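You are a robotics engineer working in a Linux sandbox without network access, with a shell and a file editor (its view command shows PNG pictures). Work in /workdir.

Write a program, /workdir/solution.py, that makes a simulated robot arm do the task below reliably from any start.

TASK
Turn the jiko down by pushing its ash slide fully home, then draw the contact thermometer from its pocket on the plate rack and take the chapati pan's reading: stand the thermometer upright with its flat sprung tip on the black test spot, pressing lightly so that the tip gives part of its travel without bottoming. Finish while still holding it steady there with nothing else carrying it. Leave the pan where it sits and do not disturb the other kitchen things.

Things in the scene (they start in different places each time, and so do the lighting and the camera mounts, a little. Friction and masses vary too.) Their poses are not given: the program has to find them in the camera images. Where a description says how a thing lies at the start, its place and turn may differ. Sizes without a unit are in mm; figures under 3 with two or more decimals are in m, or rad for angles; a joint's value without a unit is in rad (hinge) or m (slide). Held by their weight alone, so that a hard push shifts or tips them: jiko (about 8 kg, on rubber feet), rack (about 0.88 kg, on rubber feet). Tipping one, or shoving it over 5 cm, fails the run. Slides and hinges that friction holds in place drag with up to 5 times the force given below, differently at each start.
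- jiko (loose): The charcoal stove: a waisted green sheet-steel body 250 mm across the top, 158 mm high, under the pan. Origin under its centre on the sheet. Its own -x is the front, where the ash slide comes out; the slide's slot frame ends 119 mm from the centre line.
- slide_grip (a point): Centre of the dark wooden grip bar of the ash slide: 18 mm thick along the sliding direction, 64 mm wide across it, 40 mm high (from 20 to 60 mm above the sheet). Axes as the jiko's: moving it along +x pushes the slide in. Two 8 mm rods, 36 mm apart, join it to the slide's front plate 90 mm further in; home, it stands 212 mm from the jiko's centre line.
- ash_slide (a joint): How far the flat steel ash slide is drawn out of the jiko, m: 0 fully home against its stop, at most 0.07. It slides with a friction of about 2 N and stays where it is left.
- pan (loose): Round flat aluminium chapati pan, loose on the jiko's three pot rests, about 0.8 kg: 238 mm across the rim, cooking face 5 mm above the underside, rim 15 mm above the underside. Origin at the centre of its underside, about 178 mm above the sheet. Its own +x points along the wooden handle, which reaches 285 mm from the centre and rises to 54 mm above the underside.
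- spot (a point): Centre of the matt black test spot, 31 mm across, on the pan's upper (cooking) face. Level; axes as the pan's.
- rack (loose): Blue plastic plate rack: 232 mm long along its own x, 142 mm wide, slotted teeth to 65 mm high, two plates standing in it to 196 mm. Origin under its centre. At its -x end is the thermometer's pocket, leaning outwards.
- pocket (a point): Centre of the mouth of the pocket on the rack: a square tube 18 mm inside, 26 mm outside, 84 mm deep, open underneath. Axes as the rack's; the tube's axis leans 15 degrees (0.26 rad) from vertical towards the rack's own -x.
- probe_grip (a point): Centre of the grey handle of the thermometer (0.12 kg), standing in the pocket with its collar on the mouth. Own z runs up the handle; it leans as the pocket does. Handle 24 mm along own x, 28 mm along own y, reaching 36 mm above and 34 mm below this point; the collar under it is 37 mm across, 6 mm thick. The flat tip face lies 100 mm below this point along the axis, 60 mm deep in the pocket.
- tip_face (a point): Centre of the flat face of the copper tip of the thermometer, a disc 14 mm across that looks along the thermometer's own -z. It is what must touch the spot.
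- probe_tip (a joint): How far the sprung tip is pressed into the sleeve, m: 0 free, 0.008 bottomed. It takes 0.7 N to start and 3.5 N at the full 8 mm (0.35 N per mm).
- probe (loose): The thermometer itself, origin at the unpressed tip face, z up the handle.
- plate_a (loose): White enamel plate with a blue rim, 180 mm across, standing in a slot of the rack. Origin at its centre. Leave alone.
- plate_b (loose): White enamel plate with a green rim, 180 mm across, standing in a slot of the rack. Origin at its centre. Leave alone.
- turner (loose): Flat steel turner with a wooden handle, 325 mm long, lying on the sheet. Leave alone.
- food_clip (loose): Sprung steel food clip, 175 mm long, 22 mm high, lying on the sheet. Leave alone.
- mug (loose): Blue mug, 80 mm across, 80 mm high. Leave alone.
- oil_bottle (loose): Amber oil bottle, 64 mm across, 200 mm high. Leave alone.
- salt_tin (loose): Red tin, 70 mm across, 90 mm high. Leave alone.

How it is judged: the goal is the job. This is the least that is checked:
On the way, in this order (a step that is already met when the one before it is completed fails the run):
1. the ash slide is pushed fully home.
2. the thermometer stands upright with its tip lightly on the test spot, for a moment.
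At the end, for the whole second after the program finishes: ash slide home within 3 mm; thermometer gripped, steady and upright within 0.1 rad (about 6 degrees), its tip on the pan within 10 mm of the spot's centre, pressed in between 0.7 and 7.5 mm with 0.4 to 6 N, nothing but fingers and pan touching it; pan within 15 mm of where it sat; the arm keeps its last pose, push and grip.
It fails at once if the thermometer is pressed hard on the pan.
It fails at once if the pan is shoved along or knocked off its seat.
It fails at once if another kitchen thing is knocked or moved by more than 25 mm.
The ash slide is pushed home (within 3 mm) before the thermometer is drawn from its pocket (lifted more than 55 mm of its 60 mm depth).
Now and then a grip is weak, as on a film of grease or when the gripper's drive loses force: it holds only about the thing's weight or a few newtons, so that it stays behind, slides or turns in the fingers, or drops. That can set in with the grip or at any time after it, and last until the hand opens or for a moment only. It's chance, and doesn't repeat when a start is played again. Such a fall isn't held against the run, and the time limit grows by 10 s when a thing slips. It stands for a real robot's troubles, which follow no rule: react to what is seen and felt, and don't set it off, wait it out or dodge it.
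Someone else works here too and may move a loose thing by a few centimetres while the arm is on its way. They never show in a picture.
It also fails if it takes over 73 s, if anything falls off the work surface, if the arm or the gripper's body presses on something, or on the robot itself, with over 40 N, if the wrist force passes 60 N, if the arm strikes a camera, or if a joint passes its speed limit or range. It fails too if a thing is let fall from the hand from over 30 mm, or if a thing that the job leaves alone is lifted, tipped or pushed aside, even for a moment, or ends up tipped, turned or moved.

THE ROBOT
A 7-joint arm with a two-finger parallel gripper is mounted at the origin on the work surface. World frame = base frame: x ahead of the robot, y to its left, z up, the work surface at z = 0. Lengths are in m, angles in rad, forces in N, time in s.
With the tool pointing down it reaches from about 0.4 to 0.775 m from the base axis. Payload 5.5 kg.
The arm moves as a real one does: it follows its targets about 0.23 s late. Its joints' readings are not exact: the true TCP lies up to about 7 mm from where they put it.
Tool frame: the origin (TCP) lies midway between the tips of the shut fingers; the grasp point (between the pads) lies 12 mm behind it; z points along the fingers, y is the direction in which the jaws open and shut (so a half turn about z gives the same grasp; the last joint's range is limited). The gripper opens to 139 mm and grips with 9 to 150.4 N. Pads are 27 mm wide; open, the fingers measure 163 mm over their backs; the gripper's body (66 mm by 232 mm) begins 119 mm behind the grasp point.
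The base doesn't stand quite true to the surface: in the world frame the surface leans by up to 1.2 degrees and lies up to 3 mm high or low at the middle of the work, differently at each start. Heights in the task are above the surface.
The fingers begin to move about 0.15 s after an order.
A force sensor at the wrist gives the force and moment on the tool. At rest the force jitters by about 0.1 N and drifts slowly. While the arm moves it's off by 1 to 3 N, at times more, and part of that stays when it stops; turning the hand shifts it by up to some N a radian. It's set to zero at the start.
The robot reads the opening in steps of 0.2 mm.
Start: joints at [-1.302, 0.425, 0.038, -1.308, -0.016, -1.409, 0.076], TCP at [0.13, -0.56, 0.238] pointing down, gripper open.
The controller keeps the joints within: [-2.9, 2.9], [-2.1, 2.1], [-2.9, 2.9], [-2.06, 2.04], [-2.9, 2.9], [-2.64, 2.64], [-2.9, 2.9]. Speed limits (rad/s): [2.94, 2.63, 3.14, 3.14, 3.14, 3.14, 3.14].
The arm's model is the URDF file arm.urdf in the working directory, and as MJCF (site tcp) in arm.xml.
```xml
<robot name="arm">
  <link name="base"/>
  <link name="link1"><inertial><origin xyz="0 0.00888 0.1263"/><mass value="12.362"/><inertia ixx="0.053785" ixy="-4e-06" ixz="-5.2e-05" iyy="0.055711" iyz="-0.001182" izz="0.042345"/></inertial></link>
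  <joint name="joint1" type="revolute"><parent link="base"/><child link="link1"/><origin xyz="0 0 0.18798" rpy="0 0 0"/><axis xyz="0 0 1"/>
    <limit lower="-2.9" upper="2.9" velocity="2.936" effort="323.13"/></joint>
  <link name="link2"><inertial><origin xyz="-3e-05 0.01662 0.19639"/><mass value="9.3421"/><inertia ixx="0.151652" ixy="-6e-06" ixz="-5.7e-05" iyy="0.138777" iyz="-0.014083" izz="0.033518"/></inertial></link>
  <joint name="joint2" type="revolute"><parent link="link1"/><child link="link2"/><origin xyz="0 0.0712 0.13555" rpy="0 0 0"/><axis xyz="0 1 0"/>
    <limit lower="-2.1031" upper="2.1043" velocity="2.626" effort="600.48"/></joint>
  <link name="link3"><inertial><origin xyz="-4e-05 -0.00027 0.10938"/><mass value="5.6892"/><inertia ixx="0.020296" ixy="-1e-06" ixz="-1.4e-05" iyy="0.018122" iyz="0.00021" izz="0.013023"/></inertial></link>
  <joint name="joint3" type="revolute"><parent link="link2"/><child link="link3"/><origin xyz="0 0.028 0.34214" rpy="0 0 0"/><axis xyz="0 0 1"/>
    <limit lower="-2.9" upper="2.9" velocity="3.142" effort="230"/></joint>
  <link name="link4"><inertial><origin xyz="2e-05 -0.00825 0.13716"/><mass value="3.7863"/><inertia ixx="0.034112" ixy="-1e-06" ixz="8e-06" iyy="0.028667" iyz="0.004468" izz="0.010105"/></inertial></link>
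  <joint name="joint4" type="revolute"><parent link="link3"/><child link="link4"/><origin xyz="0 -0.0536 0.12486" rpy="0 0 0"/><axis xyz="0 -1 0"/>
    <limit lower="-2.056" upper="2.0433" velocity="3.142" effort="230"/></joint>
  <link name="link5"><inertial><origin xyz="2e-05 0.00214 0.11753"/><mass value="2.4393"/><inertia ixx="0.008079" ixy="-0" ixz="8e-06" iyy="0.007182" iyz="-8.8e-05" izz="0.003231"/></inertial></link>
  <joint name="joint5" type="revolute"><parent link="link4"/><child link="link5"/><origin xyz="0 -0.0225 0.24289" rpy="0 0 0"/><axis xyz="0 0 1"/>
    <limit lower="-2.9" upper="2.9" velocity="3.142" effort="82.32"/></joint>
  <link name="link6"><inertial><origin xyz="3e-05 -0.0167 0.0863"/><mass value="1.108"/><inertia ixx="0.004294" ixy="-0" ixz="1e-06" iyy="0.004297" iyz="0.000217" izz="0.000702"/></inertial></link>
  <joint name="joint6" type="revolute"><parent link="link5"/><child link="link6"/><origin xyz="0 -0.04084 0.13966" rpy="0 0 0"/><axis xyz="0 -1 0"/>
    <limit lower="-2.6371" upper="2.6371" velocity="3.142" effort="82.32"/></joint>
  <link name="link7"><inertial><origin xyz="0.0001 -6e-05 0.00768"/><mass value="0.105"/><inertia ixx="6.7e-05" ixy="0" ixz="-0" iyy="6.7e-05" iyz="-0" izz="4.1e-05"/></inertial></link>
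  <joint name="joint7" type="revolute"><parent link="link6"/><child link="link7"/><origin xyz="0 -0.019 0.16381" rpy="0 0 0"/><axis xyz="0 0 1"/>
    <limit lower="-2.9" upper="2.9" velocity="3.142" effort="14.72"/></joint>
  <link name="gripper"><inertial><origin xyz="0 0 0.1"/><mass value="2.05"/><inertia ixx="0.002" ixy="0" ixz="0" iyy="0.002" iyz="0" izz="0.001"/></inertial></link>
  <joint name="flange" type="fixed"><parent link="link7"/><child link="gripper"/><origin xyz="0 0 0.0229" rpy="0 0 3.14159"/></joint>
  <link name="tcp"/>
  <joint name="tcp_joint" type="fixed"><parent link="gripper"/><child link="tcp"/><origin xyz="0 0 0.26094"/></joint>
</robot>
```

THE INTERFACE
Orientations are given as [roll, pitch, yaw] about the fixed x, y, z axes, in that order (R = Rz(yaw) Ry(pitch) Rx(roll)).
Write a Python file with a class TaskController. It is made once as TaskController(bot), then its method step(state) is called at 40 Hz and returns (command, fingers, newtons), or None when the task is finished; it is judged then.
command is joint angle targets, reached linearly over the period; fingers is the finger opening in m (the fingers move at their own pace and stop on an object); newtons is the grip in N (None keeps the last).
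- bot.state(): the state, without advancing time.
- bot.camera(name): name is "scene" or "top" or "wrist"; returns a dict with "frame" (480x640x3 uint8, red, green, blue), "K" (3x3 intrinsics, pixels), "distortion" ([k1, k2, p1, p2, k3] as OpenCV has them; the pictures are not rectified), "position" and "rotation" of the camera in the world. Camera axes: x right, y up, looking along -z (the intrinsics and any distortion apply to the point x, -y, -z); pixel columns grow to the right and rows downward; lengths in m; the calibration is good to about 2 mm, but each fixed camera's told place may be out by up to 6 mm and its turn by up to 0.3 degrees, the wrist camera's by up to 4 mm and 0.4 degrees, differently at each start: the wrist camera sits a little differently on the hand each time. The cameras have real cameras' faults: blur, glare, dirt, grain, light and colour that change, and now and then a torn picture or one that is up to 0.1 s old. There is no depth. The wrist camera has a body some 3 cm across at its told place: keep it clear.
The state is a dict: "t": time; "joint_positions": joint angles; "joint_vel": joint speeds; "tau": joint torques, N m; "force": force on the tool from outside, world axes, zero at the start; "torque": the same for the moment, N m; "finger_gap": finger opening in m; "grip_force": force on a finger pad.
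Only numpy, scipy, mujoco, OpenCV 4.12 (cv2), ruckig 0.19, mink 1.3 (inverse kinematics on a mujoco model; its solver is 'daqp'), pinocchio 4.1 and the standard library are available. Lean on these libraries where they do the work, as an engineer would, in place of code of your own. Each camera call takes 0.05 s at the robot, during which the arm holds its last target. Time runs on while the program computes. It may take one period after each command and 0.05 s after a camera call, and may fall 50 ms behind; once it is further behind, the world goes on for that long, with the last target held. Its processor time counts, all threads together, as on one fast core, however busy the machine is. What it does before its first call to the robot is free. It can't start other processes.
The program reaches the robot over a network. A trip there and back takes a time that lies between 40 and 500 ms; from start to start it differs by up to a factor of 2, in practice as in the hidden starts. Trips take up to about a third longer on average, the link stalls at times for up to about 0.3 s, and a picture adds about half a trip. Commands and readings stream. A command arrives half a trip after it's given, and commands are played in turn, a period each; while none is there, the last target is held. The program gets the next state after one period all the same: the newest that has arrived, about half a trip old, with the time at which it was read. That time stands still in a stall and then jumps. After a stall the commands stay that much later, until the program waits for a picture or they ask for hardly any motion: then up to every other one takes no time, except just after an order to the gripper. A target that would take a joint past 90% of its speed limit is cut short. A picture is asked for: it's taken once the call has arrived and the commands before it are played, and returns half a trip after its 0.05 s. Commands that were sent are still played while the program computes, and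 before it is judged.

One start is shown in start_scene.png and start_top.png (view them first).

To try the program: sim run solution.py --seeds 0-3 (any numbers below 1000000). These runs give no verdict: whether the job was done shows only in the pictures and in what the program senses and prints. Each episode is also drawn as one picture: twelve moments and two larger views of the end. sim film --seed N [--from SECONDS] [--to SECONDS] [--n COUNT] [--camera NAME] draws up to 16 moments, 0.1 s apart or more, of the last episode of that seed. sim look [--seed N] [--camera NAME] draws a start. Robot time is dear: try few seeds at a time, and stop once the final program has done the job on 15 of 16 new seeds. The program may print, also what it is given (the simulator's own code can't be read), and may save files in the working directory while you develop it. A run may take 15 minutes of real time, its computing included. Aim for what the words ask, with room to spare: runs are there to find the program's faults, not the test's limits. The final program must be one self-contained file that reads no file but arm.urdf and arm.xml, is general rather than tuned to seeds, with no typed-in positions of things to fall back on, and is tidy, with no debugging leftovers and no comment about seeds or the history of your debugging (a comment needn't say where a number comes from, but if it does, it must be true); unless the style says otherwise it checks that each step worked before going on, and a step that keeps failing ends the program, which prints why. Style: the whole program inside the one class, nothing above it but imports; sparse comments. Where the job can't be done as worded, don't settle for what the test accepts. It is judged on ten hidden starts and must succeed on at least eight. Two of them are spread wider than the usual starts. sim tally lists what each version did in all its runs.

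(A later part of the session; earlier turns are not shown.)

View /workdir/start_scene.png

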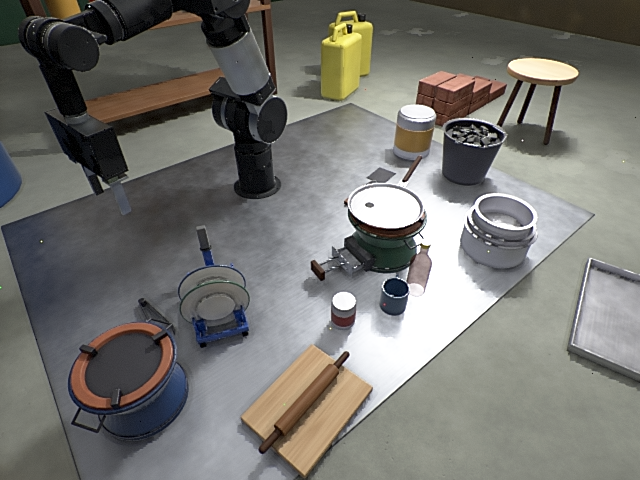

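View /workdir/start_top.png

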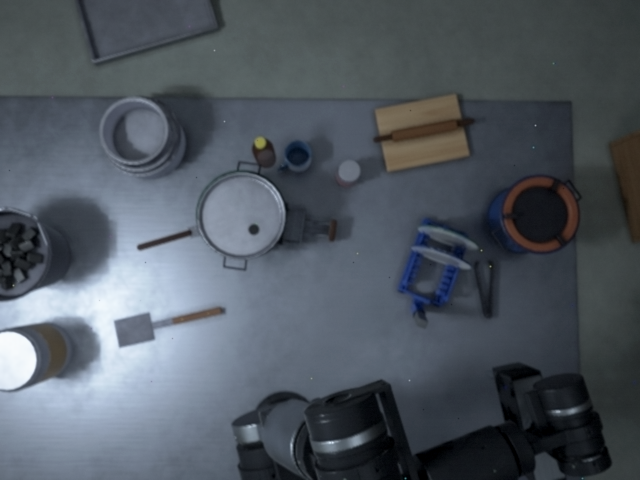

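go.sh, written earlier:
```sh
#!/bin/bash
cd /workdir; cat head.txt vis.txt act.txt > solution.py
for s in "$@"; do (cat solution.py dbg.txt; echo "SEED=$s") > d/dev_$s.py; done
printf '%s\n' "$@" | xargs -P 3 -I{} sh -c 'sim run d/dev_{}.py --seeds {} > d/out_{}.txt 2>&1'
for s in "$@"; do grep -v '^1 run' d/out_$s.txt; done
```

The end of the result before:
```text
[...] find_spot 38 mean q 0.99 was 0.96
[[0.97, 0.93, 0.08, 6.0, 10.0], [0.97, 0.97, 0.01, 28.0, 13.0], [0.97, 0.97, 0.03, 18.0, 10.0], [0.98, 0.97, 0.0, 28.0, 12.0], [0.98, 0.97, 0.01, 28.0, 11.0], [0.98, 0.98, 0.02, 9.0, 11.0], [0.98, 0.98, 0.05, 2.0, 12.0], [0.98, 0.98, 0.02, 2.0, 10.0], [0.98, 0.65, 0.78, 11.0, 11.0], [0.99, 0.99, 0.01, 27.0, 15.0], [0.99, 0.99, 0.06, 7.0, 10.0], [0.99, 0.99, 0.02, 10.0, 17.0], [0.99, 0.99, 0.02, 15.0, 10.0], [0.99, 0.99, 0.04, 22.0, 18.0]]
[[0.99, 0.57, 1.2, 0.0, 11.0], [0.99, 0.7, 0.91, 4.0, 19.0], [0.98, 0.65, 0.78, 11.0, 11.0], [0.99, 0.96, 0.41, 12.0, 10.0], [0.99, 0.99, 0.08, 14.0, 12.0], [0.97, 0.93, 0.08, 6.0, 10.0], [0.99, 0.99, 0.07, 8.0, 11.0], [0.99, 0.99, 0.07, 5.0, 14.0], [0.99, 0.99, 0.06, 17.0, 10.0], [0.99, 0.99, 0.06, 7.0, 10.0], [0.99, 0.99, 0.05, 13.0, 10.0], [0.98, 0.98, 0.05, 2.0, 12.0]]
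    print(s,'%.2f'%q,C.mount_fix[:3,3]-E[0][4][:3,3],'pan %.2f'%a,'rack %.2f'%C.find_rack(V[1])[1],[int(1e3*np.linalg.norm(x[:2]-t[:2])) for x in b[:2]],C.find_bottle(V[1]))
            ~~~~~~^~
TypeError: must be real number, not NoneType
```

```bash
cd /workdir && cat go.sh && cat head.txt vis.txt act.txt > solution.py && cat solution.py
```

```bash
cd /workdir && cat dbg.txt; cat sm.py; sim tally
```

```text
#!/bin/bash
cd /workdir; cat head.txt vis.txt act.txt > solution.py
S=(); for a in "$@"; do s=${a%%:*}; D=0; [[ $a == *:* ]] && D=${a##*:}; S+=($s); (cat solution.py dbg.txt; echo "SEED=$s; DROP=$D") > d/dev_$s.py; done; set -- "${S[@]}"
printf '%s\n' "$@" | xargs -P 3 -I{} sh -c 'sim run d/dev_{}.py --seeds {} > d/out_{}.txt 2>&1'
for s in "$@"; do grep -v '^1 run' d/out_$s.txt; done
python3 merge.py "$@"
from collections import deque
from types import SimpleNamespace

import cv2
import mink
import mujoco
import numpy as np
import ruckig
from scipy.optimize import least_squares
from scipy.spatial.transform import Rotation


class TaskController:
    DT = 0.025
    UP = np.array([0.0, 0.0, 1.0])
    FLIP = np.diag([1.0, -1.0, -1.0, 1.0])
    OPEN = 0.139
    LEAN = 0.26
    POCKET_HOLD = (0.0, 0.0, -LEAN, 0.0)
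    MOUTH_Z = 0.100
    FACE_Z = 0.183
    BAR_HOME = 0.212
    TRAVEL_Z = 0.26
    PRESS = 2.1

    class Failed(Exception):
        pass

    def __init__(self, bot):
        self.bot = bot
        cv2.setNumThreads(1)
        self.build_shapes()
        model = mujoco.MjModel.from_xml_path("arm.xml")
        model.jnt_range[3, 1] = -0.3  # keeps the elbow off its straight singularity
        self.target = mink.Configuration(model)
        self.reading = mink.Configuration(model)
        self.hand_task = mink.FrameTask("tcp", "site", 1.0, 0.5, lm_damping=1.0)
        self.elbow_task = mink.PostureTask(model, [0, 0, 0.01, 0, 0, 0, 0])
        self.elbow_task.set_target(np.zeros(7))
        self.limits = [mink.ConfigurationLimit(model, min_distance_from_limits=0.03),
                       mink.VelocityLimit(model, {f"joint{i}": 2.0 for i in range(1, 8)})]
        self.forces = deque(maxlen=40)
        self.state = self.goal = self.view = self.mount = None
        self.mount_fix = np.eye(4)
        self.finger_views = []
        self.pan = self.spot = self.rack_place = self.bottle = self.sheet_z = self.slide_yaw = None
        self.grasped = self.hold = self.lost_at = None
        self.in_pocket = True
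        self.gap, self.grip = self.OPEN, 20.0
        self.script = self.job()

    def step(self, state):
        if not self.forces or state["t"] > self.state["t"]:
            self.forces.append(np.array(state["force"]))
        self.state = state
        try:
            next(self.script)
        except StopIteration:
            return None
        except self.Failed as reason:
            print(f"Stopped at {state['t']:.1f} s: {reason}")
            return None
        return self.target.q.copy(), self.gap, self.grip

    # ---------- geometry ----------

    @staticmethod
    def pose(x=0.0, y=0.0, z=0.0, yaw=0.0, pitch=0.0, roll=0.0):
        """One 4x4 pose, or a stack of them if any argument is an array."""
        values = np.stack(np.broadcast_arrays(x, y, z, yaw, pitch, roll), -1).astype(float)
        T = np.zeros(values.shape[:-1] + (4, 4))
        T[..., :3, :3] = Rotation.from_euler("ZYX", values[..., 3:]).as_matrix()
        T[..., :3, 3] = values[..., :3]
        T[..., 3, 3] = 1
        return T

    @staticmethod
    def apply(T, points):
        return np.asarray(points) @ np.swapaxes(T[..., :3, :3], -1, -2) + T[..., None, :3, 3]

    @staticmethod
    def grid(*axes):
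        return np.stack(np.meshgrid(*axes, indexing="ij"), -1).reshape(-1, len(axes))

    def shape(self, parts, spacing=0.005):
        """Edge samples and a ray-casting model of boxes (3 half sizes) and cylinders (2)."""
        spec = mujoco.MjSpec()
        points, tangents, radii = [], [], []
        for size, T in parts:
            box = len(size) == 3
            spec.worldbody.add_geom(
                type=mujoco.mjtGeom.mjGEOM_BOX if box else mujoco.mjtGeom.mjGEOM_CYLINDER,
                size=(*size, 0)[:3], pos=T[:3, 3],
                quat=Rotation.from_matrix(T[:3, :3]).as_quat(scalar_first=True))
            along = [np.arange(spacing / 2, h - spacing / 4, spacing) for h in size]
            along = [np.r_[-a, a] for a in along]
            edges = []
            if box:
                for k in range(3):
                    p = self.grid(*[along[k] if i == k else [-h, h] for i, h in enumerate(size)])
                    edges.append((p, np.eye(3)[k], 0))
            else:
                turn, z = self.grid(np.linspace(0, 2 * np.pi, int(8 * size[0] / spacing), False),
                                    [-size[1], size[1]]).T
                cos, sin = np.cos(turn), np.sin(turn)
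                edges.append((np.c_[size[0] * cos, size[0] * sin, z], np.c_[-sin, cos, 0 * z], 0))
                edges += [(np.outer(along[1], self.UP), self.UP, side * size[0]) for side in (-1, 1)]
            for p, tangent, radius in edges:
                points.append(self.apply(T, p))
                tangents.append(np.broadcast_to(tangent, p.shape) @ T[:3, :3].T)
                radii.append(np.full(len(p), radius))
        model = spec.compile()
        data = mujoco.MjData(model)
        mujoco.mj_forward(model, data)
        return SimpleNamespace(model=model, data=data, points=np.vstack(points),
                               tangents=np.vstack(tangents), radii=np.concatenate(radii))

    def build_shapes(self):
        at = self.pose
        self.finger = self.shape([((0.0128, 0.0056, 0.035), at(z=-0.0355))], 0.004)
        top = [((0.012, 0.014, 0.035), at(z=0.101)), ((0.0185, 0.003), at(z=0.063))]
        sleeve = ((0.007, 0.024), at(z=0.036))
        self.probe_top = self.shape(top, 0.003)
        self.probe, self.pressed_probe = (
            self.shape(top + [sleeve, ((0.007, 0.0001), at(z=z)), ((0.0045, 0.006), at(z=z + 0.01))], 0.003)
            for z in (0, 0.004))
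        # The rack's frame has its origin on the sheet under the pocket's mouth.
        self.mouth = at(z=self.MOUTH_Z, pitch=-self.LEAN)
        self.rack = self.shape([((0.013, 0.013, 0.03), self.mouth @ at(z=-0.03)),
                                ((0.05, 0.0705, 0.0001), at(0.115, 0, 0.07))], 0.006)
        lengthwise = np.abs(self.rack.tangents[:, 1]) < 0.5
        for key in ("points", "tangents", "radii"):
            setattr(self.rack, key, getattr(self.rack, key)[lengthwise])
        # The slide's frame has its origin on the sheet under the bar.
        self.slide = self.shape([((0.009, 0.032, 0.02), at(z=0.04)),
                                 ((0.0015, 0.055, 0.022), at(0.09, 0, 0.038))]
                                + [((0.004, 0.038), at(0.047, y, 0.04, pitch=np.pi / 2))
                                   for y in (-0.018, 0.018)])
        self.disc = self.shape([((0.0155, 0.0001), at())], 0.004)
        self.rim = self.shape([((0.119, 0.0001), at(z=0.01))], 0.02)

    # ---------- pictures ----------

    def make_view(self, shot, name, gap):
        told = self.pose(*shot["position"], *shot["rotation"][::-1])
        view = SimpleNamespace(K=shot["K"], distortion=shot["distortion"],
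                               told=told, tool=None, gap=gap, maps={}, blockers=[])
        if name == "wrist":
            view.tool = told @ np.linalg.inv(self.mount)
        haze = np.clip(np.percentile(shot["frame"][::4, ::4], 1) - 25, 0, 150)
        levels = np.maximum(np.arange(256) - haze, 0) * 255 / (255 - haze)
        view.image = cv2.GaussianBlur(cv2.LUT(shot["frame"], levels.astype(np.float32)), (0, 0), 0.7)
        return view

    def eye(self, view):
        return view.told if view.tool is None else view.told @ self.mount_fix

    def project(self, view, points):
        eye = self.eye(view)
        local = (points - eye[:3, 3]) @ eye[:3, :3]
        depth = np.maximum(-local[..., 2], 0.01)
        x, y = local[..., 0] / depth, -local[..., 1] / depth
        if np.any(view.distortion):
            k1, k2, p1, p2, k3 = view.distortion
            r = np.minimum(x * x + y * y, 1.5)
            gain = 1 + r * (k1 + r * (k2 + r * k3))
            x, y = (x * gain + 2 * p1 * x * y + p2 * (r + 2 * x * x),
                    y * gain + 2 * p2 * x * y + p1 * (r + 2 * y * y))
        return np.stack([view.K[0, 0] * x + view.K[0, 2], view.K[1, 1] * y + view.K[1, 2]], -1)

    @staticmethod
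    def sample(image, pixels):
        return cv2.remap(image, pixels.astype(np.float32), None, cv2.INTER_LINEAR,
                         borderMode=cv2.BORDER_REPLICATE)

    def feature(self, view, kind):
        """A per-pixel map that depends little on the light's strength and colour."""
        if kind not in view.maps:
            floor = 4 + 0.1 * view.image[::8, ::8].mean()
            if kind == "light":
                grey = cv2.cvtColor(view.image, cv2.COLOR_RGB2GRAY)
                result = np.log(grey + floor + 3 * np.maximum(grey - 205, 0))
            elif kind == "slope":
                light = self.feature(view, "light")
                result = cv2.merge([cv2.Sobel(light, -1, 1, 0, scale=1 / 8),
                                    cv2.Sobel(light, -1, 0, 1, scale=1 / 8)])
            else:
                planes = [np.log(c + floor) for c in cv2.split(cv2.blur(view.image, (3, 3)))]
                r, g, b = [c - np.median((c - planes[1])[80:320:6, 80:560:6]) for c in planes]
                tint = {"blue": lambda: (b - (r + 2 * g) / 3 - 0.12) / 0.25,
                        "brown": lambda: (r - np.maximum(g, b) - 0.03) / 0.2,
                        "yellow": lambda: (g - b - 2 * np.abs(r - g) - 0.1) / 0.2}
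                result = np.clip(tint[kind](), 0, 1)
            view.maps[kind] = result.astype(np.float32)
        return view.maps[kind]

    def colour_score(self, view, kind, poses, inside, outside):
        """For each pose, how much more of the colour the inside points show than the outside ones."""
        pixels = self.project(view, self.apply(poses, np.vstack([inside, outside])))
        values = self.sample(self.feature(view, kind), pixels)
        return values[:, :len(inside)].mean(1) - values[:, len(inside):].mean(1)

    def fingers(self, view):
        return [(self.finger, view.tool @ self.pose(y=side * (view.gap / 2 + 0.006)))
                for side in (-1, 1)]

    def visible_edges(self, view, things):
        """For each (shape, pose), the edge points and tangents that nothing in the model hides."""
        eye = self.eye(view)[:3, 3]
        blockers = things if view.tool is None else things + view.blockers + self.fingers(view)
        result = []
        for shape, T in things:
            across = np.cross(shape.tangents, shape.points - (eye - T[:3, 3]) @ T[:3, :3])
            across /= np.linalg.norm(across, axis=1, keepdims=True)
            points = shape.points + shape.radii[:, None] * across
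            world = self.apply(T, points)
            reach = np.linalg.norm(world - eye, axis=1)
            pixels = self.project(view, world)
            last_row = 474 if view.tool is None else 318
            seen = np.all((pixels > 5) & (pixels < [634, last_row]), axis=1)
            for other, U in blockers:
                rays = ((world - eye) / reach[:, None]) @ U[:3, :3]
                hit, geom = np.zeros(len(rays)), np.zeros(len(rays), np.int32)
                mujoco.mj_multiRay(m=other.model, d=other.data, pnt=(eye - U[:3, 3]) @ U[:3, :3],
                                   vec=rays.ravel(), geomgroup=None, flg_static=True, bodyexclude=-1,
                                   geomid=geom, dist=hit, normal=None, nray=len(rays), cutoff=10)
                seen &= (hit < 0) | (hit > reach - 0.002)
            result.append((points[seen], shape.tangents[seen]))
        return result

    def edge_pixels(self, view, T, points, tangents):
        pixels = self.project(view, self.apply(T, points))
        along = self.project(view, self.apply(T, points + 0.001 * tangents)) - pixels
        along /= np.linalg.norm(along, axis=-1, keepdims=True) + 1e-9
        return pixels, along, along[..., ::-1] * [1, -1]

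    def edge_score(self, view, poses, points, tangents):
        """For each pose, how well the picture's edges line up with the model's (0 to 1)."""
        pixels, along, normal = self.edge_pixels(view, poses, points, tangents)
        slope = self.sample(self.feature(view, "slope"), pixels)
        right, wrong = (slope * normal).sum(-1) ** 2, (slope * along).sum(-1) ** 2
        return ((right - wrong) / (right + wrong + 0.02 ** 2)).mean(-1)

    def nearest_edges(self, view, pixels, along, normal, reach):
        """Offset along each normal to the likeliest edge, and that edge's weight (0 to 1)."""
        steps = np.arange(-reach - 1, reach + 1.1, 0.5)
        line = pixels[:, None] + steps[:, None] * normal[:, None]
        profile = sum(self.sample(view.image, line + k * along[:, None]) for k in (-1.3, 0, 1.3)) / 3
        slope = np.linalg.norm(profile[:, 2:] - profile[:, :-2], axis=2)
        level = profile.mean((1, 2))[:, None]
        slope /= np.minimum(level, 2 * (265 - level)) + 20  # contrast fades towards black and white
        before, here, after = slope[:, :-2], slope[:, 1:-1], slope[:, 2:]
        steps = steps[2:-2]
        merit = np.sqrt(here) * ((here >= before) & (here > after)) * np.exp(-(steps / reach) ** 2)
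        best = np.arange(len(pixels)), merit.argmax(1)
        bend = np.minimum(before[best] - 2 * here[best] + after[best], -1e-6)
        offset = steps[best[1]] + np.clip(0.25 * (before[best] - after[best]) / bend, -0.5, 0.5)
        return offset, (merit[best] > 0) * here[best] ** 2 / (here[best] ** 2 + 0.04 ** 2)

    def fit(self, views, place, guess, spread, reaches=(5, 3, 2), prior=None):
        """Fit the edges of place(view, x), a list of (shape, pose); also returns the share found."""
        x = np.array(guess, float)
        prior = x.copy() if prior is None else prior
        for reach in reaches:
            found = []
            for view in views:
                things = place(view, x)
                for i, (points, tangents) in enumerate(self.visible_edges(view, things)):
                    if len(points):
                        pixels, along, normal = self.edge_pixels(view, things[i][1], points, tangents)
                        offset, weight = self.nearest_edges(view, pixels, along, normal, reach)
                        found.append((view, i, points, pixels + offset[:, None] * normal, normal, weight))
            if not found:
                return x, 0.0
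            weights = np.concatenate([f[-1] for f in found])

            def misses(x):
                placed = {id(view): place(view, x) for view in views}
                return np.concatenate([
                    ((self.project(view, self.apply(placed[id(view)][i][1], points)) - edge) * normal).sum(1)
                    for view, i, points, edge, normal, _ in found])

            def residuals(x):
                miss = misses(x)
                return np.r_[weights * miss / np.sqrt(1 + (4 * miss / reach) ** 2) ** 0.75,
                             (x - prior) / spread]

            x = least_squares(residuals, x, x_scale=spread, method="lm", ftol=1e-2).x
        return x, float(np.mean(weights * (np.abs(misses(x)) < 1)))
< truncated lines 296-867 >
...if found is None:
            return None
        if abs(self.view.gap - self.gap) < 0.002:
            self.finger_views = self.finger_views[-2:] + [self.view]
            self.calibrate_wrist(self.finger_views)
        moved = np.linalg.norm(found[:2] - self.rack_place[:2])
        if moved > 0.008:
            views.clear()
        views.append(self.view)
        self.rack_place = self.fit_rack(views[-3:], found)[0]
        return moved

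    def grasp_pose(self, height=0.0, side=0.0):
        probe = self.pose(z=height) @ self.pocketed(self.rack_place) @ self.pose(y=side)
        return self.hand_pose(probe @ np.linalg.inv(self.held(self.POCKET_HOLD)))

    def reach_pocket(self):
        """Bring the open fingers around the handle, looking again on the way down."""
        self.gap = 0.09
        views = []
        if np.linalg.norm(self.grasp_pose()[:3] - self.goal[:3]) > 0.04:
            yield from self.rise(self.TRAVEL_Z)
            for side in (0, 0.05):
                yield from self.move(self.grasp_pose(0.135, side))
                yield from self.settle()
                if (yield from self.sight_rack(views)) is not None:
                    break
            else:
                return False
        for _ in range(3):
            yield from self.move(self.grasp_pose(0.06))
            yield from self.settle()
            yield from self.sight_rack(views)
            if views and (yield from self.feel_to(self.grasp_pose(), 0.1, 6)):
                moved = yield from self.sight_rack(views)
                if moved is not None and moved < 0.008:
                    yield from self.move(self.grasp_pose(), 0.05)
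                    return True
                yield from self.rise(self.goal[2] + 0.06)
        return False

    def draw_probe(self):
        """Grasp the handle and draw it along the pocket's axis, first a little to try the grip."""
        if not (yield from self.reach_pocket()):
            self.in_pocket, self.lost_at = False, self.rack_place[:2]
            return False
        seat, (across, _, axis) = self.goal[:3], self.pocketed(self.rack_place)[:3, :3].T
        if (yield from self.clamp(self.POCKET_HOLD)):
            free = yield from self.feel_to(seat + 0.025 * axis + 0.0005 * across, 0.06, 8, 0.2)
            slid = yield from self.check_hold(seated=True)
            if free and slid is not None and slid < 0.008 and self.firm():
                if (yield from self.move(seat + 0.11 * axis, 0.15, 0.4, self.lost)):
                    self.in_pocket = False
                    return True
            elif not self.lost():
                yield from self.feel_to(seat + np.clip(self.hold[3], 0, 0.025) * axis, 0.04, 5)
        print("The grip on the thermometer failed at its pocket")
        yield from self.set_fingers(0.09, 20)
        return False

    # ---------- a fallen thermometer ----------

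    def look_down_on(self, xy, z):
        bearing = np.arctan2(xy[1], xy[0])
        radius = np.clip(np.linalg.norm(xy) - 0.1, 0.33, 0.62)
        yield from self.move([radius * np.cos(bearing), radius * np.sin(bearing), z, bearing, 0, 0])
        yield from self.settle()
        place, score = self.find_fallen((yield from self.look()), self.lost_at, 0.4)
        return place if score > 0.5 else None

    def search_fallen(self):
        """Look down from places around where it was lost, until two pictures agree."""
        yield from self.rise(0.28)
        self.gap = 0.0
        for offset in ((0, 0), (-0.05, -0.18), (-0.1, 0.2), (0.2, 0)):
            first = yield from self.look_down_on(self.lost_at + offset, 0.33)
            if first is not None:
                view, middle = self.view, self.apply(self.lying(first), [0, 0, 0.07])[0]
                second = yield from self.look_down_on(middle[:2], self.TRAVEL_Z)
                if second is not None and np.linalg.norm((first - second)[:2]) < 0.02:
                    return self.fit_fallen([view, self.view], second)[0]
        return None

    def plan_pick(self, place):
        """The hand's pose at the lying handle, and whether it leans enough to stand it up after."""
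        flip, twist, lean, roll = self.grid([0, np.pi], [0, -0.45, 0.45], np.linspace(-0.75, 0.75, 11),
                                            [0, -0.12, 0.12, -0.25, 0.25]).T
        hands = self.pose(*place[:3], place[3] + twist, 0, roll) @ self.pose(0, 0, 0, flip, -lean)
        # The lowest corner of the fingers stays 6 mm above what the handle lies on.
        hands[:, 2, 3] += np.abs(hands[:, 2, :2]) @ [0.0135, 0.04] - 0.009
        slide = self.grid(np.arange(-0.22, -0.1, 0.015), [-0.03, 0, 0.03], [0.03, 0.06])
        points = np.r_[self.obstacles(), self.apply(self.pose(*self.pan[:2], 0, self.slide_yaw), slide)]
        points = points[(points[:, 2] > place[2]) & (np.linalg.norm(points - place[:3], axis=1) < 0.5)]
        room = np.min([self.room(self.pose(z=z) @ hands, points, 0.06) for z in (0, 0.06)], 0)
        useful = (flip == 0) & (twist == 0) & (lean > 0.55)
        cost = (0.5 * (np.abs(roll) + np.abs(twist)) + np.where(useful, -0.5 - lean, 0.3 * np.abs(lean))
                - 30 * np.minimum(room, 0.025))
        options = (i for i in np.argsort(cost) if room[i] > 0.004 and self.strain(hands[i] @ self.FLIP) < 0.03)
        for i, _ in zip(options, range(20)):
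            hand = self.hand_pose(hands[i] @ self.FLIP)
            if self.reachable(np.r_[hand[:2], 0.28, hand[3:]], hand):
                return hands[i] @ self.FLIP, useful[i]
        raise self.Failed("the fallen thermometer lies where the hand cannot take it")

    def grasp_fallen(self, place, hand, useful):
        """Grasp the lying thermometer and lift it."""
        self.gap = 0.06
        goal = self.hand_pose(hand)
        yield from self.move([*goal[:2], 0.28, *goal[3:]])
        if not (yield from self.feel_to(goal[:3] + 0.045 * self.UP, 0.25)):
            return False
        if useful:
            closer = yield from self.observe(lambda view: self.find_fallen(view, place[:2], 0.15), 0.4)
            if closer is not None and np.linalg.norm((closer - place)[:2]) < 0.03:
                goal[:3] += (closer - place)[:3] * [1, 1, 0.5]
                place = np.r_[closer[:2], (place[2] + closer[2]) / 2, closer[3:]]
        if not (yield from self.feel_to(goal[:3] + 0.009 * self.UP, 0.06)):
            return False
        rest = self.force(6)[2]
        if not (yield from self.move(goal[:3], 0.004, stop=lambda: self.force(2)[2] - rest > 1.5)):
            self.command(np.r_[self.goal[:2], self.hand()[2, 3] + 0.003, self.goal[3:]])
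        seen = np.linalg.inv(self.pose(*self.goal)) @ self.lying(place)
        x, _, z = self.apply(seen, [0, 0, 0.1])[0]
        pitch = np.arctan2(seen[0, 2], seen[2, 2])
        slid = (0.012 - z) / max(np.cos(pitch), 0.3)
        if not (yield from self.clamp([x + slid * np.sin(pitch), 0, pitch, slid])):
            yield from self.set_fingers(0.06, 20)
            return False
        yield from self.move([*self.goal[:2], 0.28], 0.25, 0.4, self.lost)
        return not self.lost()

    def lay_on_pan(self, place, hand):
        """Lay the thermometer on the pan, turned so that a leaning hand can take it."""
        bearing = np.arctan2(self.pan[1], self.pan[0])
        reverse = np.pi * (np.cos(self.goal[3] - place[3]) < 0)
        z = self.sheet_z + self.FACE_Z + 0.026 + hand[2, 3] - place[2]
        for yaw in bearing + np.array([1.7, -1.7]):
            xy = self.pan[:2] - 0.03 * np.array([np.cos(yaw), np.sin(yaw)])
            above = np.r_[xy, 0.28, yaw + reverse, self.goal[4:]]
            if self.reachable(above, np.r_[xy, z, above[3:]]):
                break
        else:
            raise self.Failed("the thermometer cannot be turned for a better grasp")
        if (yield from self.move(above, 0.35, 0.7, self.lost)):
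            yield from self.move([*xy, z + 0.01], 0.15)
            yield from self.settle()
            yield from self.feel_to([*xy, z], 0.008, 1.5)
        self.lost_at = self.hand()[:2, 3]
        yield from self.set_fingers(0.06, 20)

    def pick_up(self):
        place = yield from self.search_fallen()
        if place is None:
            self.in_pocket = True
            return False
        self.lost_at = place[:2]
        hand, useful = self.plan_pick(place)
        gripped = yield from self.grasp_fallen(place, hand, useful)
        if gripped and not useful:
            yield from self.lay_on_pan(place, hand)
        return gripped and useful

    # ---------- the reading ----------

    def stand_pose(self, yaw, height, aside=False):
        """Hand pose that holds the thermometer upright over the spot, or aside so the spot shows."""
        tip = self.pose(*self.spot, yaw) @ self.pose(z=height)
        if aside:
            tips = tip @ self.pose([-0.04, -0.03, -0.03], [0, -0.04, 0.04])
            tip = tips[np.linalg.norm(tips[:, :2, 3] - self.pan[:2], axis=1).argmin()]
        return self.hand_pose(tip @ np.linalg.inv(self.held(self.hold)))

    def touch(self, height):
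        """Lower the tip until its spring is about half pressed; returns the unloaded force or None."""
        yield from self.wait(0.3)
        start, rest = self.goal[:3], self.force(12)[2]

        def felt():
            return self.force(4)[2] - rest > 0.85 or self.lost()

        for depth, speed in ((max(height - 0.016, 0), 0.01), (height + 0.025, 0.006)):
            if not (yield from self.move(start - depth * self.UP, speed, stop=felt)):
                break
        else:
            return None
        yield from self.move([*self.goal[:2], self.hand()[2, 3] - 0.003], 0.02)
        for _ in range(3):
            yield from self.wait(0.75)
            excess = self.force(10)[2] - rest - self.PRESS
            if not self.firm() or excess < 0.4 - self.PRESS:
                break
            if abs(excess) < 0.35:
                return rest
            yield from self.move(self.goal[:3] + np.clip(excess / 350, -0.003, 0.004) * self.UP, 0.015)
        return None

    def regrip(self, shift):
        """If the grip has failed with the thermometer standing on the pan, grasp it afresh there."""
        probe = self.view.tool @ self.held(self.hold)
        slipped = shift > 0.005 or not self.firm()
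        if not slipped or probe[2, 3] > self.spot[2] + 0.017 or probe[2, 2] < np.cos(0.07):
            return False
        print("The thermometer slipped on the pan")
        yield from self.set_fingers(0.04, 12)
        hold = np.r_[self.hold[:3], self.grasped[3]]
        yield from self.move(self.goal[:3] - (self.hold[3] - hold[3]) * self.UP, 0.08)
        yield from self.settle()
        yield from self.clamp(hold)
        return True

    def choose_yaw(self, tried):
        """Raise the thermometer and pick a yaw to stand it at, unlike those already tried."""
        def cost(yaw):
            goal = self.stand_pose(yaw, 0.055)
            return (30 * self.strain(self.pose(*goal) @ self.FLIP) + abs(self.unwind(goal)[3] - self.goal[3])
                    + sum(np.cos(yaw - other) > 0.7 for other in tried) * 2)

        for yaw in sorted(np.linspace(-np.pi, np.pi, 24, False), key=cost):
            goal = self.stand_pose(yaw, 0.055, True)
            lean = (self.goal[4:] + goal[4:]) / 2
            raised = np.r_[self.goal[:2], max(goal[2], self.goal[2]), self.goal[3], lean]
            if self.reachable(raised, goal, self.stand_pose(yaw, 0)):
                yield from self.move(raised, stop=self.lost)
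                return yaw
        raise self.Failed("the spot is out of reach")

    def on_spot(self, sighting, rest):
        """Whether the last picture and the force show a good reading; corrects the spot's height."""
        probe = self.view.tool @ self.held(self.hold)
        eye = self.eye(sighting)[:3, 3]
        self.spot = eye + (self.spot - eye) * (probe[2, 3] + 0.004 - eye[2]) / (self.spot - eye)[2]
        spot, quality = self.fit_spot(self.view, self.spot)
        yield from self.wait(0.15)
        miss = np.linalg.norm(probe[:2, 3] - spot[:2])
        tilt = np.arccos(min(probe[2, 2], 1))
        press = self.force(6)[2] - rest
        good = (quality > 0.45 and miss < 0.006 and tilt < 0.06
                and abs(press - self.PRESS) < 0.7 and self.firm())
        if good:
            print(f"Reading taken: {1000 * miss:.1f} mm off centre, tilt {tilt:.3f} rad, {press:.1f} N")
        return good

    def take_reading(self):
        """Stand the thermometer on the spot; returns False if it is lost on the way."""
        tried = []
        yaw = yield from self.choose_yaw(tried)
        height = 0.045
        for _ in range(8):
            aside = self.stand_pose(yaw, height, True)
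            if self.lost() or not (yield from self.move(aside, 0.35, 0.7, self.lost)):
                return False
            yield from self.settle()
            shift, quality = (yield from self.check_hold()), 0
            if shift is not None:
                if (yield from self.regrip(shift)):
                    continue
                sighting = self.view
                spot, quality = self.find_spot(sighting, self.spot, 0.1)
            if quality < 0.55:
                tried.append(yaw)
                yaw, height = (yield from self.choose_yaw(tried)), 0.045
                continue
            self.spot = spot
            clearance, height = height - 0.007, 0.028
            if not (yield from self.feel_to(self.stand_pose(yaw, clearance), 0.12, 5)):
                height = 0.045
                continue
            rest = yield from self.touch(clearance)
            shift = yield from self.check_hold(pressed=True)
            if shift is not None and not (yield from self.regrip(shift)):
                if rest is not None and shift < 0.005 and (yield from self.on_spot(sighting, rest)):
                    return True
            yield from self.move(self.goal[:3] + 0.02 * self.UP, 0.08)
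            tried.append(yaw)
            if shift is None or tried.count(yaw) > 2:
                yaw, height = (yield from self.choose_yaw(tried)), 0.045
        raise self.Failed("the thermometer does not settle on the spot")

    def job(self):
        self.target.update(self.state["joint_positions"])
        self.goal = self.hand_pose(self.hand())
        self.finger_views = [(yield from self.look())]
        self.calibrate_wrist(self.finger_views)
        bars = yield from self.survey()
        yield from self.rise(self.TRAVEL_Z)
        yield from self.close_slide(bars)
        self.spot[2] += self.sheet_z
        for _ in range(6):
            if (yield from self.draw_probe() if self.in_pocket else self.pick_up()):
                if (yield from self.take_reading()):
                    return
                print("The thermometer fell from the hand")
                self.lost_at = self.hand()[:2, 3]
        raise self.Failed("the thermometer could not be brought to the spot")
```

```text

import pickle as _pk
_Base=TaskController
class TaskController(_Base):
    def __init__(s,bot):
        s.L=[];s.P=[];s.E=[];super().__init__(bot);s.key=None;s.done=False
        np.set_printoptions(precision=4,suppress=True,linewidth=200)
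        import inspect
        for n in NAMES:
            if hasattr(s,n): setattr(s,n,s.wrap(n,getattr(s,n),inspect.isgeneratorfunction(getattr(s,n))))
    def wrap(s,n,f,gen):
        def out(r):
            s.E.append((s.state['t'],n,len(s.P)-1,r if not isinstance(r,SimpleNamespace) else None,s.mount_fix.copy()))
        def g(*a,**k):
            r=yield from f(*a,**k);out(r);return r
        def h(*a,**k):
            r=f(*a,**k);out(r);return r
        return g if gen else h
    def close_slide(s,c):
        if SEED in (25,26):
            sg=1 if SEED==25 else -1;c=[x+sg*np.array([.03,.03,0,.08]) for x in c]
        yield from super().close_slide(c)
        if SEED in (25,26): s.rack_place=s.rack_place+sg*np.array([.03,-.03,0,.12,0,0]);s.spot=s.spot+sg*np.array([.03,.03,0])
    def make_view(s,shot,name,gap):
        s.P.append((s.state['t'],name,shot,gap));return super().make_view(shot,name,gap)
    def step(s,st):
        try: r=super().step(st)
        except Exception:
            import traceback;traceback.print_exc();print(traceback.format_exc());r=None
        if DROP and r is not None:
            t0=[e[0] for e in s.E if e[1]=='draw_probe' and e[3]]
            if t0 and DROP<0 and st['t']-t0[0]>-DROP and not getattr(s,'opened',0):
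                if s.gap>0.03: s.opened=1
                else: r=(r[0],0.0284,r[2])
            if t0 and DROP>0 and DROP<st['t']-t0[0]<DROP+0.35: r=(r[0],0.05,r[2])
        s.L.append((st,s.goal.copy(),s.gap,s.grip))
        if r is None:
            for n in ['scene','wrist']: s.P.append((st['t'],n,s.bot.camera(n),st['finger_gap']))
        if not s.done: s.done=[0,0,0];s.fh=open(f'/workdir/d/r_{SEED}.log','wb')
        _pk.dump((s.L[s.done[0]:],s.P[s.done[1]:],s.E[s.done[2]:],s.mount),s.fh);s.fh.flush();s.done=[len(s.L),len(s.P),len(s.E)]
        return r
NAMES='calibrate_wrist find_pan find_rack find_bars find_bottle find_spot track_bar track_pan track_rack fit_rack track_held plan_push push_slide close_slide draw_probe check_hold touch fit_spot clamp take_reading feel_to find_fallen fit_fallen pick_up plan_pick lay_on_pan grasp_fallen search_fallen choose_yaw regrip on_spot '.split()
from v import *
import sys
for s in sys.argv[1:]:
    L,P,E,M=pickle.load(open(f'd/r_{s}.pk','rb'));g=lambda n:[e[3] for e in E if e[1]==n]
    f=lambda x:' '.join(f'{v:.2f}' for v in x)
    tr=[e for e in E if e[1]=='take_reading']
    print(s,f"t={L[-1][0]['t']:.1f}",'push',[bool(x) for x in g('push_slide')],'clamp',[bool(x) for x in g('clamp')],'draw',g('draw_probe'),'touch',len(g('touch')),'read',g('take_reading'),'pick',g('pick_up'),'bumps',g('feel_to').count(False))
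    print('    bar',f([x[1] for x in g('track_bar')]),'rack',f([x[1] for x in g('track_rack')]),'held',f([x[1] for x in g('track_held')]),'spot',f([x[1] for x in g('fit_spot')]),'barz %.4f'%g('track_bar')[-1][0][2])
    if g('take_reading') and g('take_reading')[-1]:
        from t1 import C
        C.mount=M;i=[e[2] for e in E if e[1]=='track_held'][-1];v=C.make_view(P[i][2],'wrist',0);h=g('track_held')[-1][0];T=v.tool@C.held(h);sp=g('fit_spot')[-1][0]
        print('    hold',h,'off mm %.1f'%(1e3*np.linalg.norm(T[:2,3]-sp[:2])),'tilt %.3f'%np.arccos(min(1,T[2,2])),'dz %.4f'%(sp[2]-.183),'F %.2f'%(np.mean([l[0]['force'][2] for l in L[-8:]])-g('touch')[-1]),'grip',L[-1][0]['grip_force'])
versions 1-29: 46 runs
version 30, d/dev_19.py: 1 runs, on seeds 19; peak wrist force 25 N, highest fall 0 mm, largest shift of a thing to be left alone 0 mm
version 31, d/dev_9.py: 1 runs, on seeds 9; peak wrist force 26 N, highest fall 0 mm, largest shift of a thing to be left alone 0 mm
version 32, d/dev_21.py: 1 runs, on seeds 21; peak wrist force 24 N, highest fall 0 mm, largest shift of a thing to be left alone 0 mm
version 33, d/dev_20.py: 1 runs, on seeds 20; peak wrist force 25 N, highest fall 0 mm, largest shift of a thing to be left alone 0 mm
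version 34, d/dev_23.py: 1 runs, on seeds 23; peak wrist force 26 N, highest fall 35 mm, largest shift of a thing to be left alone 0 mm
version 35, d/dev_24.py: 1 runs, on seeds 24; peak wrist force 22 N, highest fall 28 mm, largest shift of a thing to be left alone 0 mm
version 36, d/dev_22.py: 1 runs, on seeds 22; peak wrist force 28 N, highest fall 174 mm, largest shift of a thing to be left alone 0 mm
version 37, d/dev_26.py: 1 runs, on seeds 26; peak wrist force 31 N, highest fall 0 mm, largest shift of a thing to be left alone 1 mm
version 38, d/dev_25.py: 1 runs, on seeds 25; peak wrist force 25 N, highest fall 0 mm, largest shift of a thing to be left alone 0 mm
version 39, d/dev_24.py: 1 runs, on seeds 24; peak wrist force 22 N, highest fall 0 mm, largest shift of a thing to be left alone 0 mm
version 40, d/dev_27.py: 1 runs, on seeds 27; peak wrist force 21 N, highest fall 17 mm, largest shift of a thing to be left alone 8 mm
version 41, d/dev_28.py: 1 runs, on seeds 28; peak wrist force 53 N, highest fall 246 mm, largest shift of a thing to be left alone 0 mm
The program as it stands hasn't run.
```

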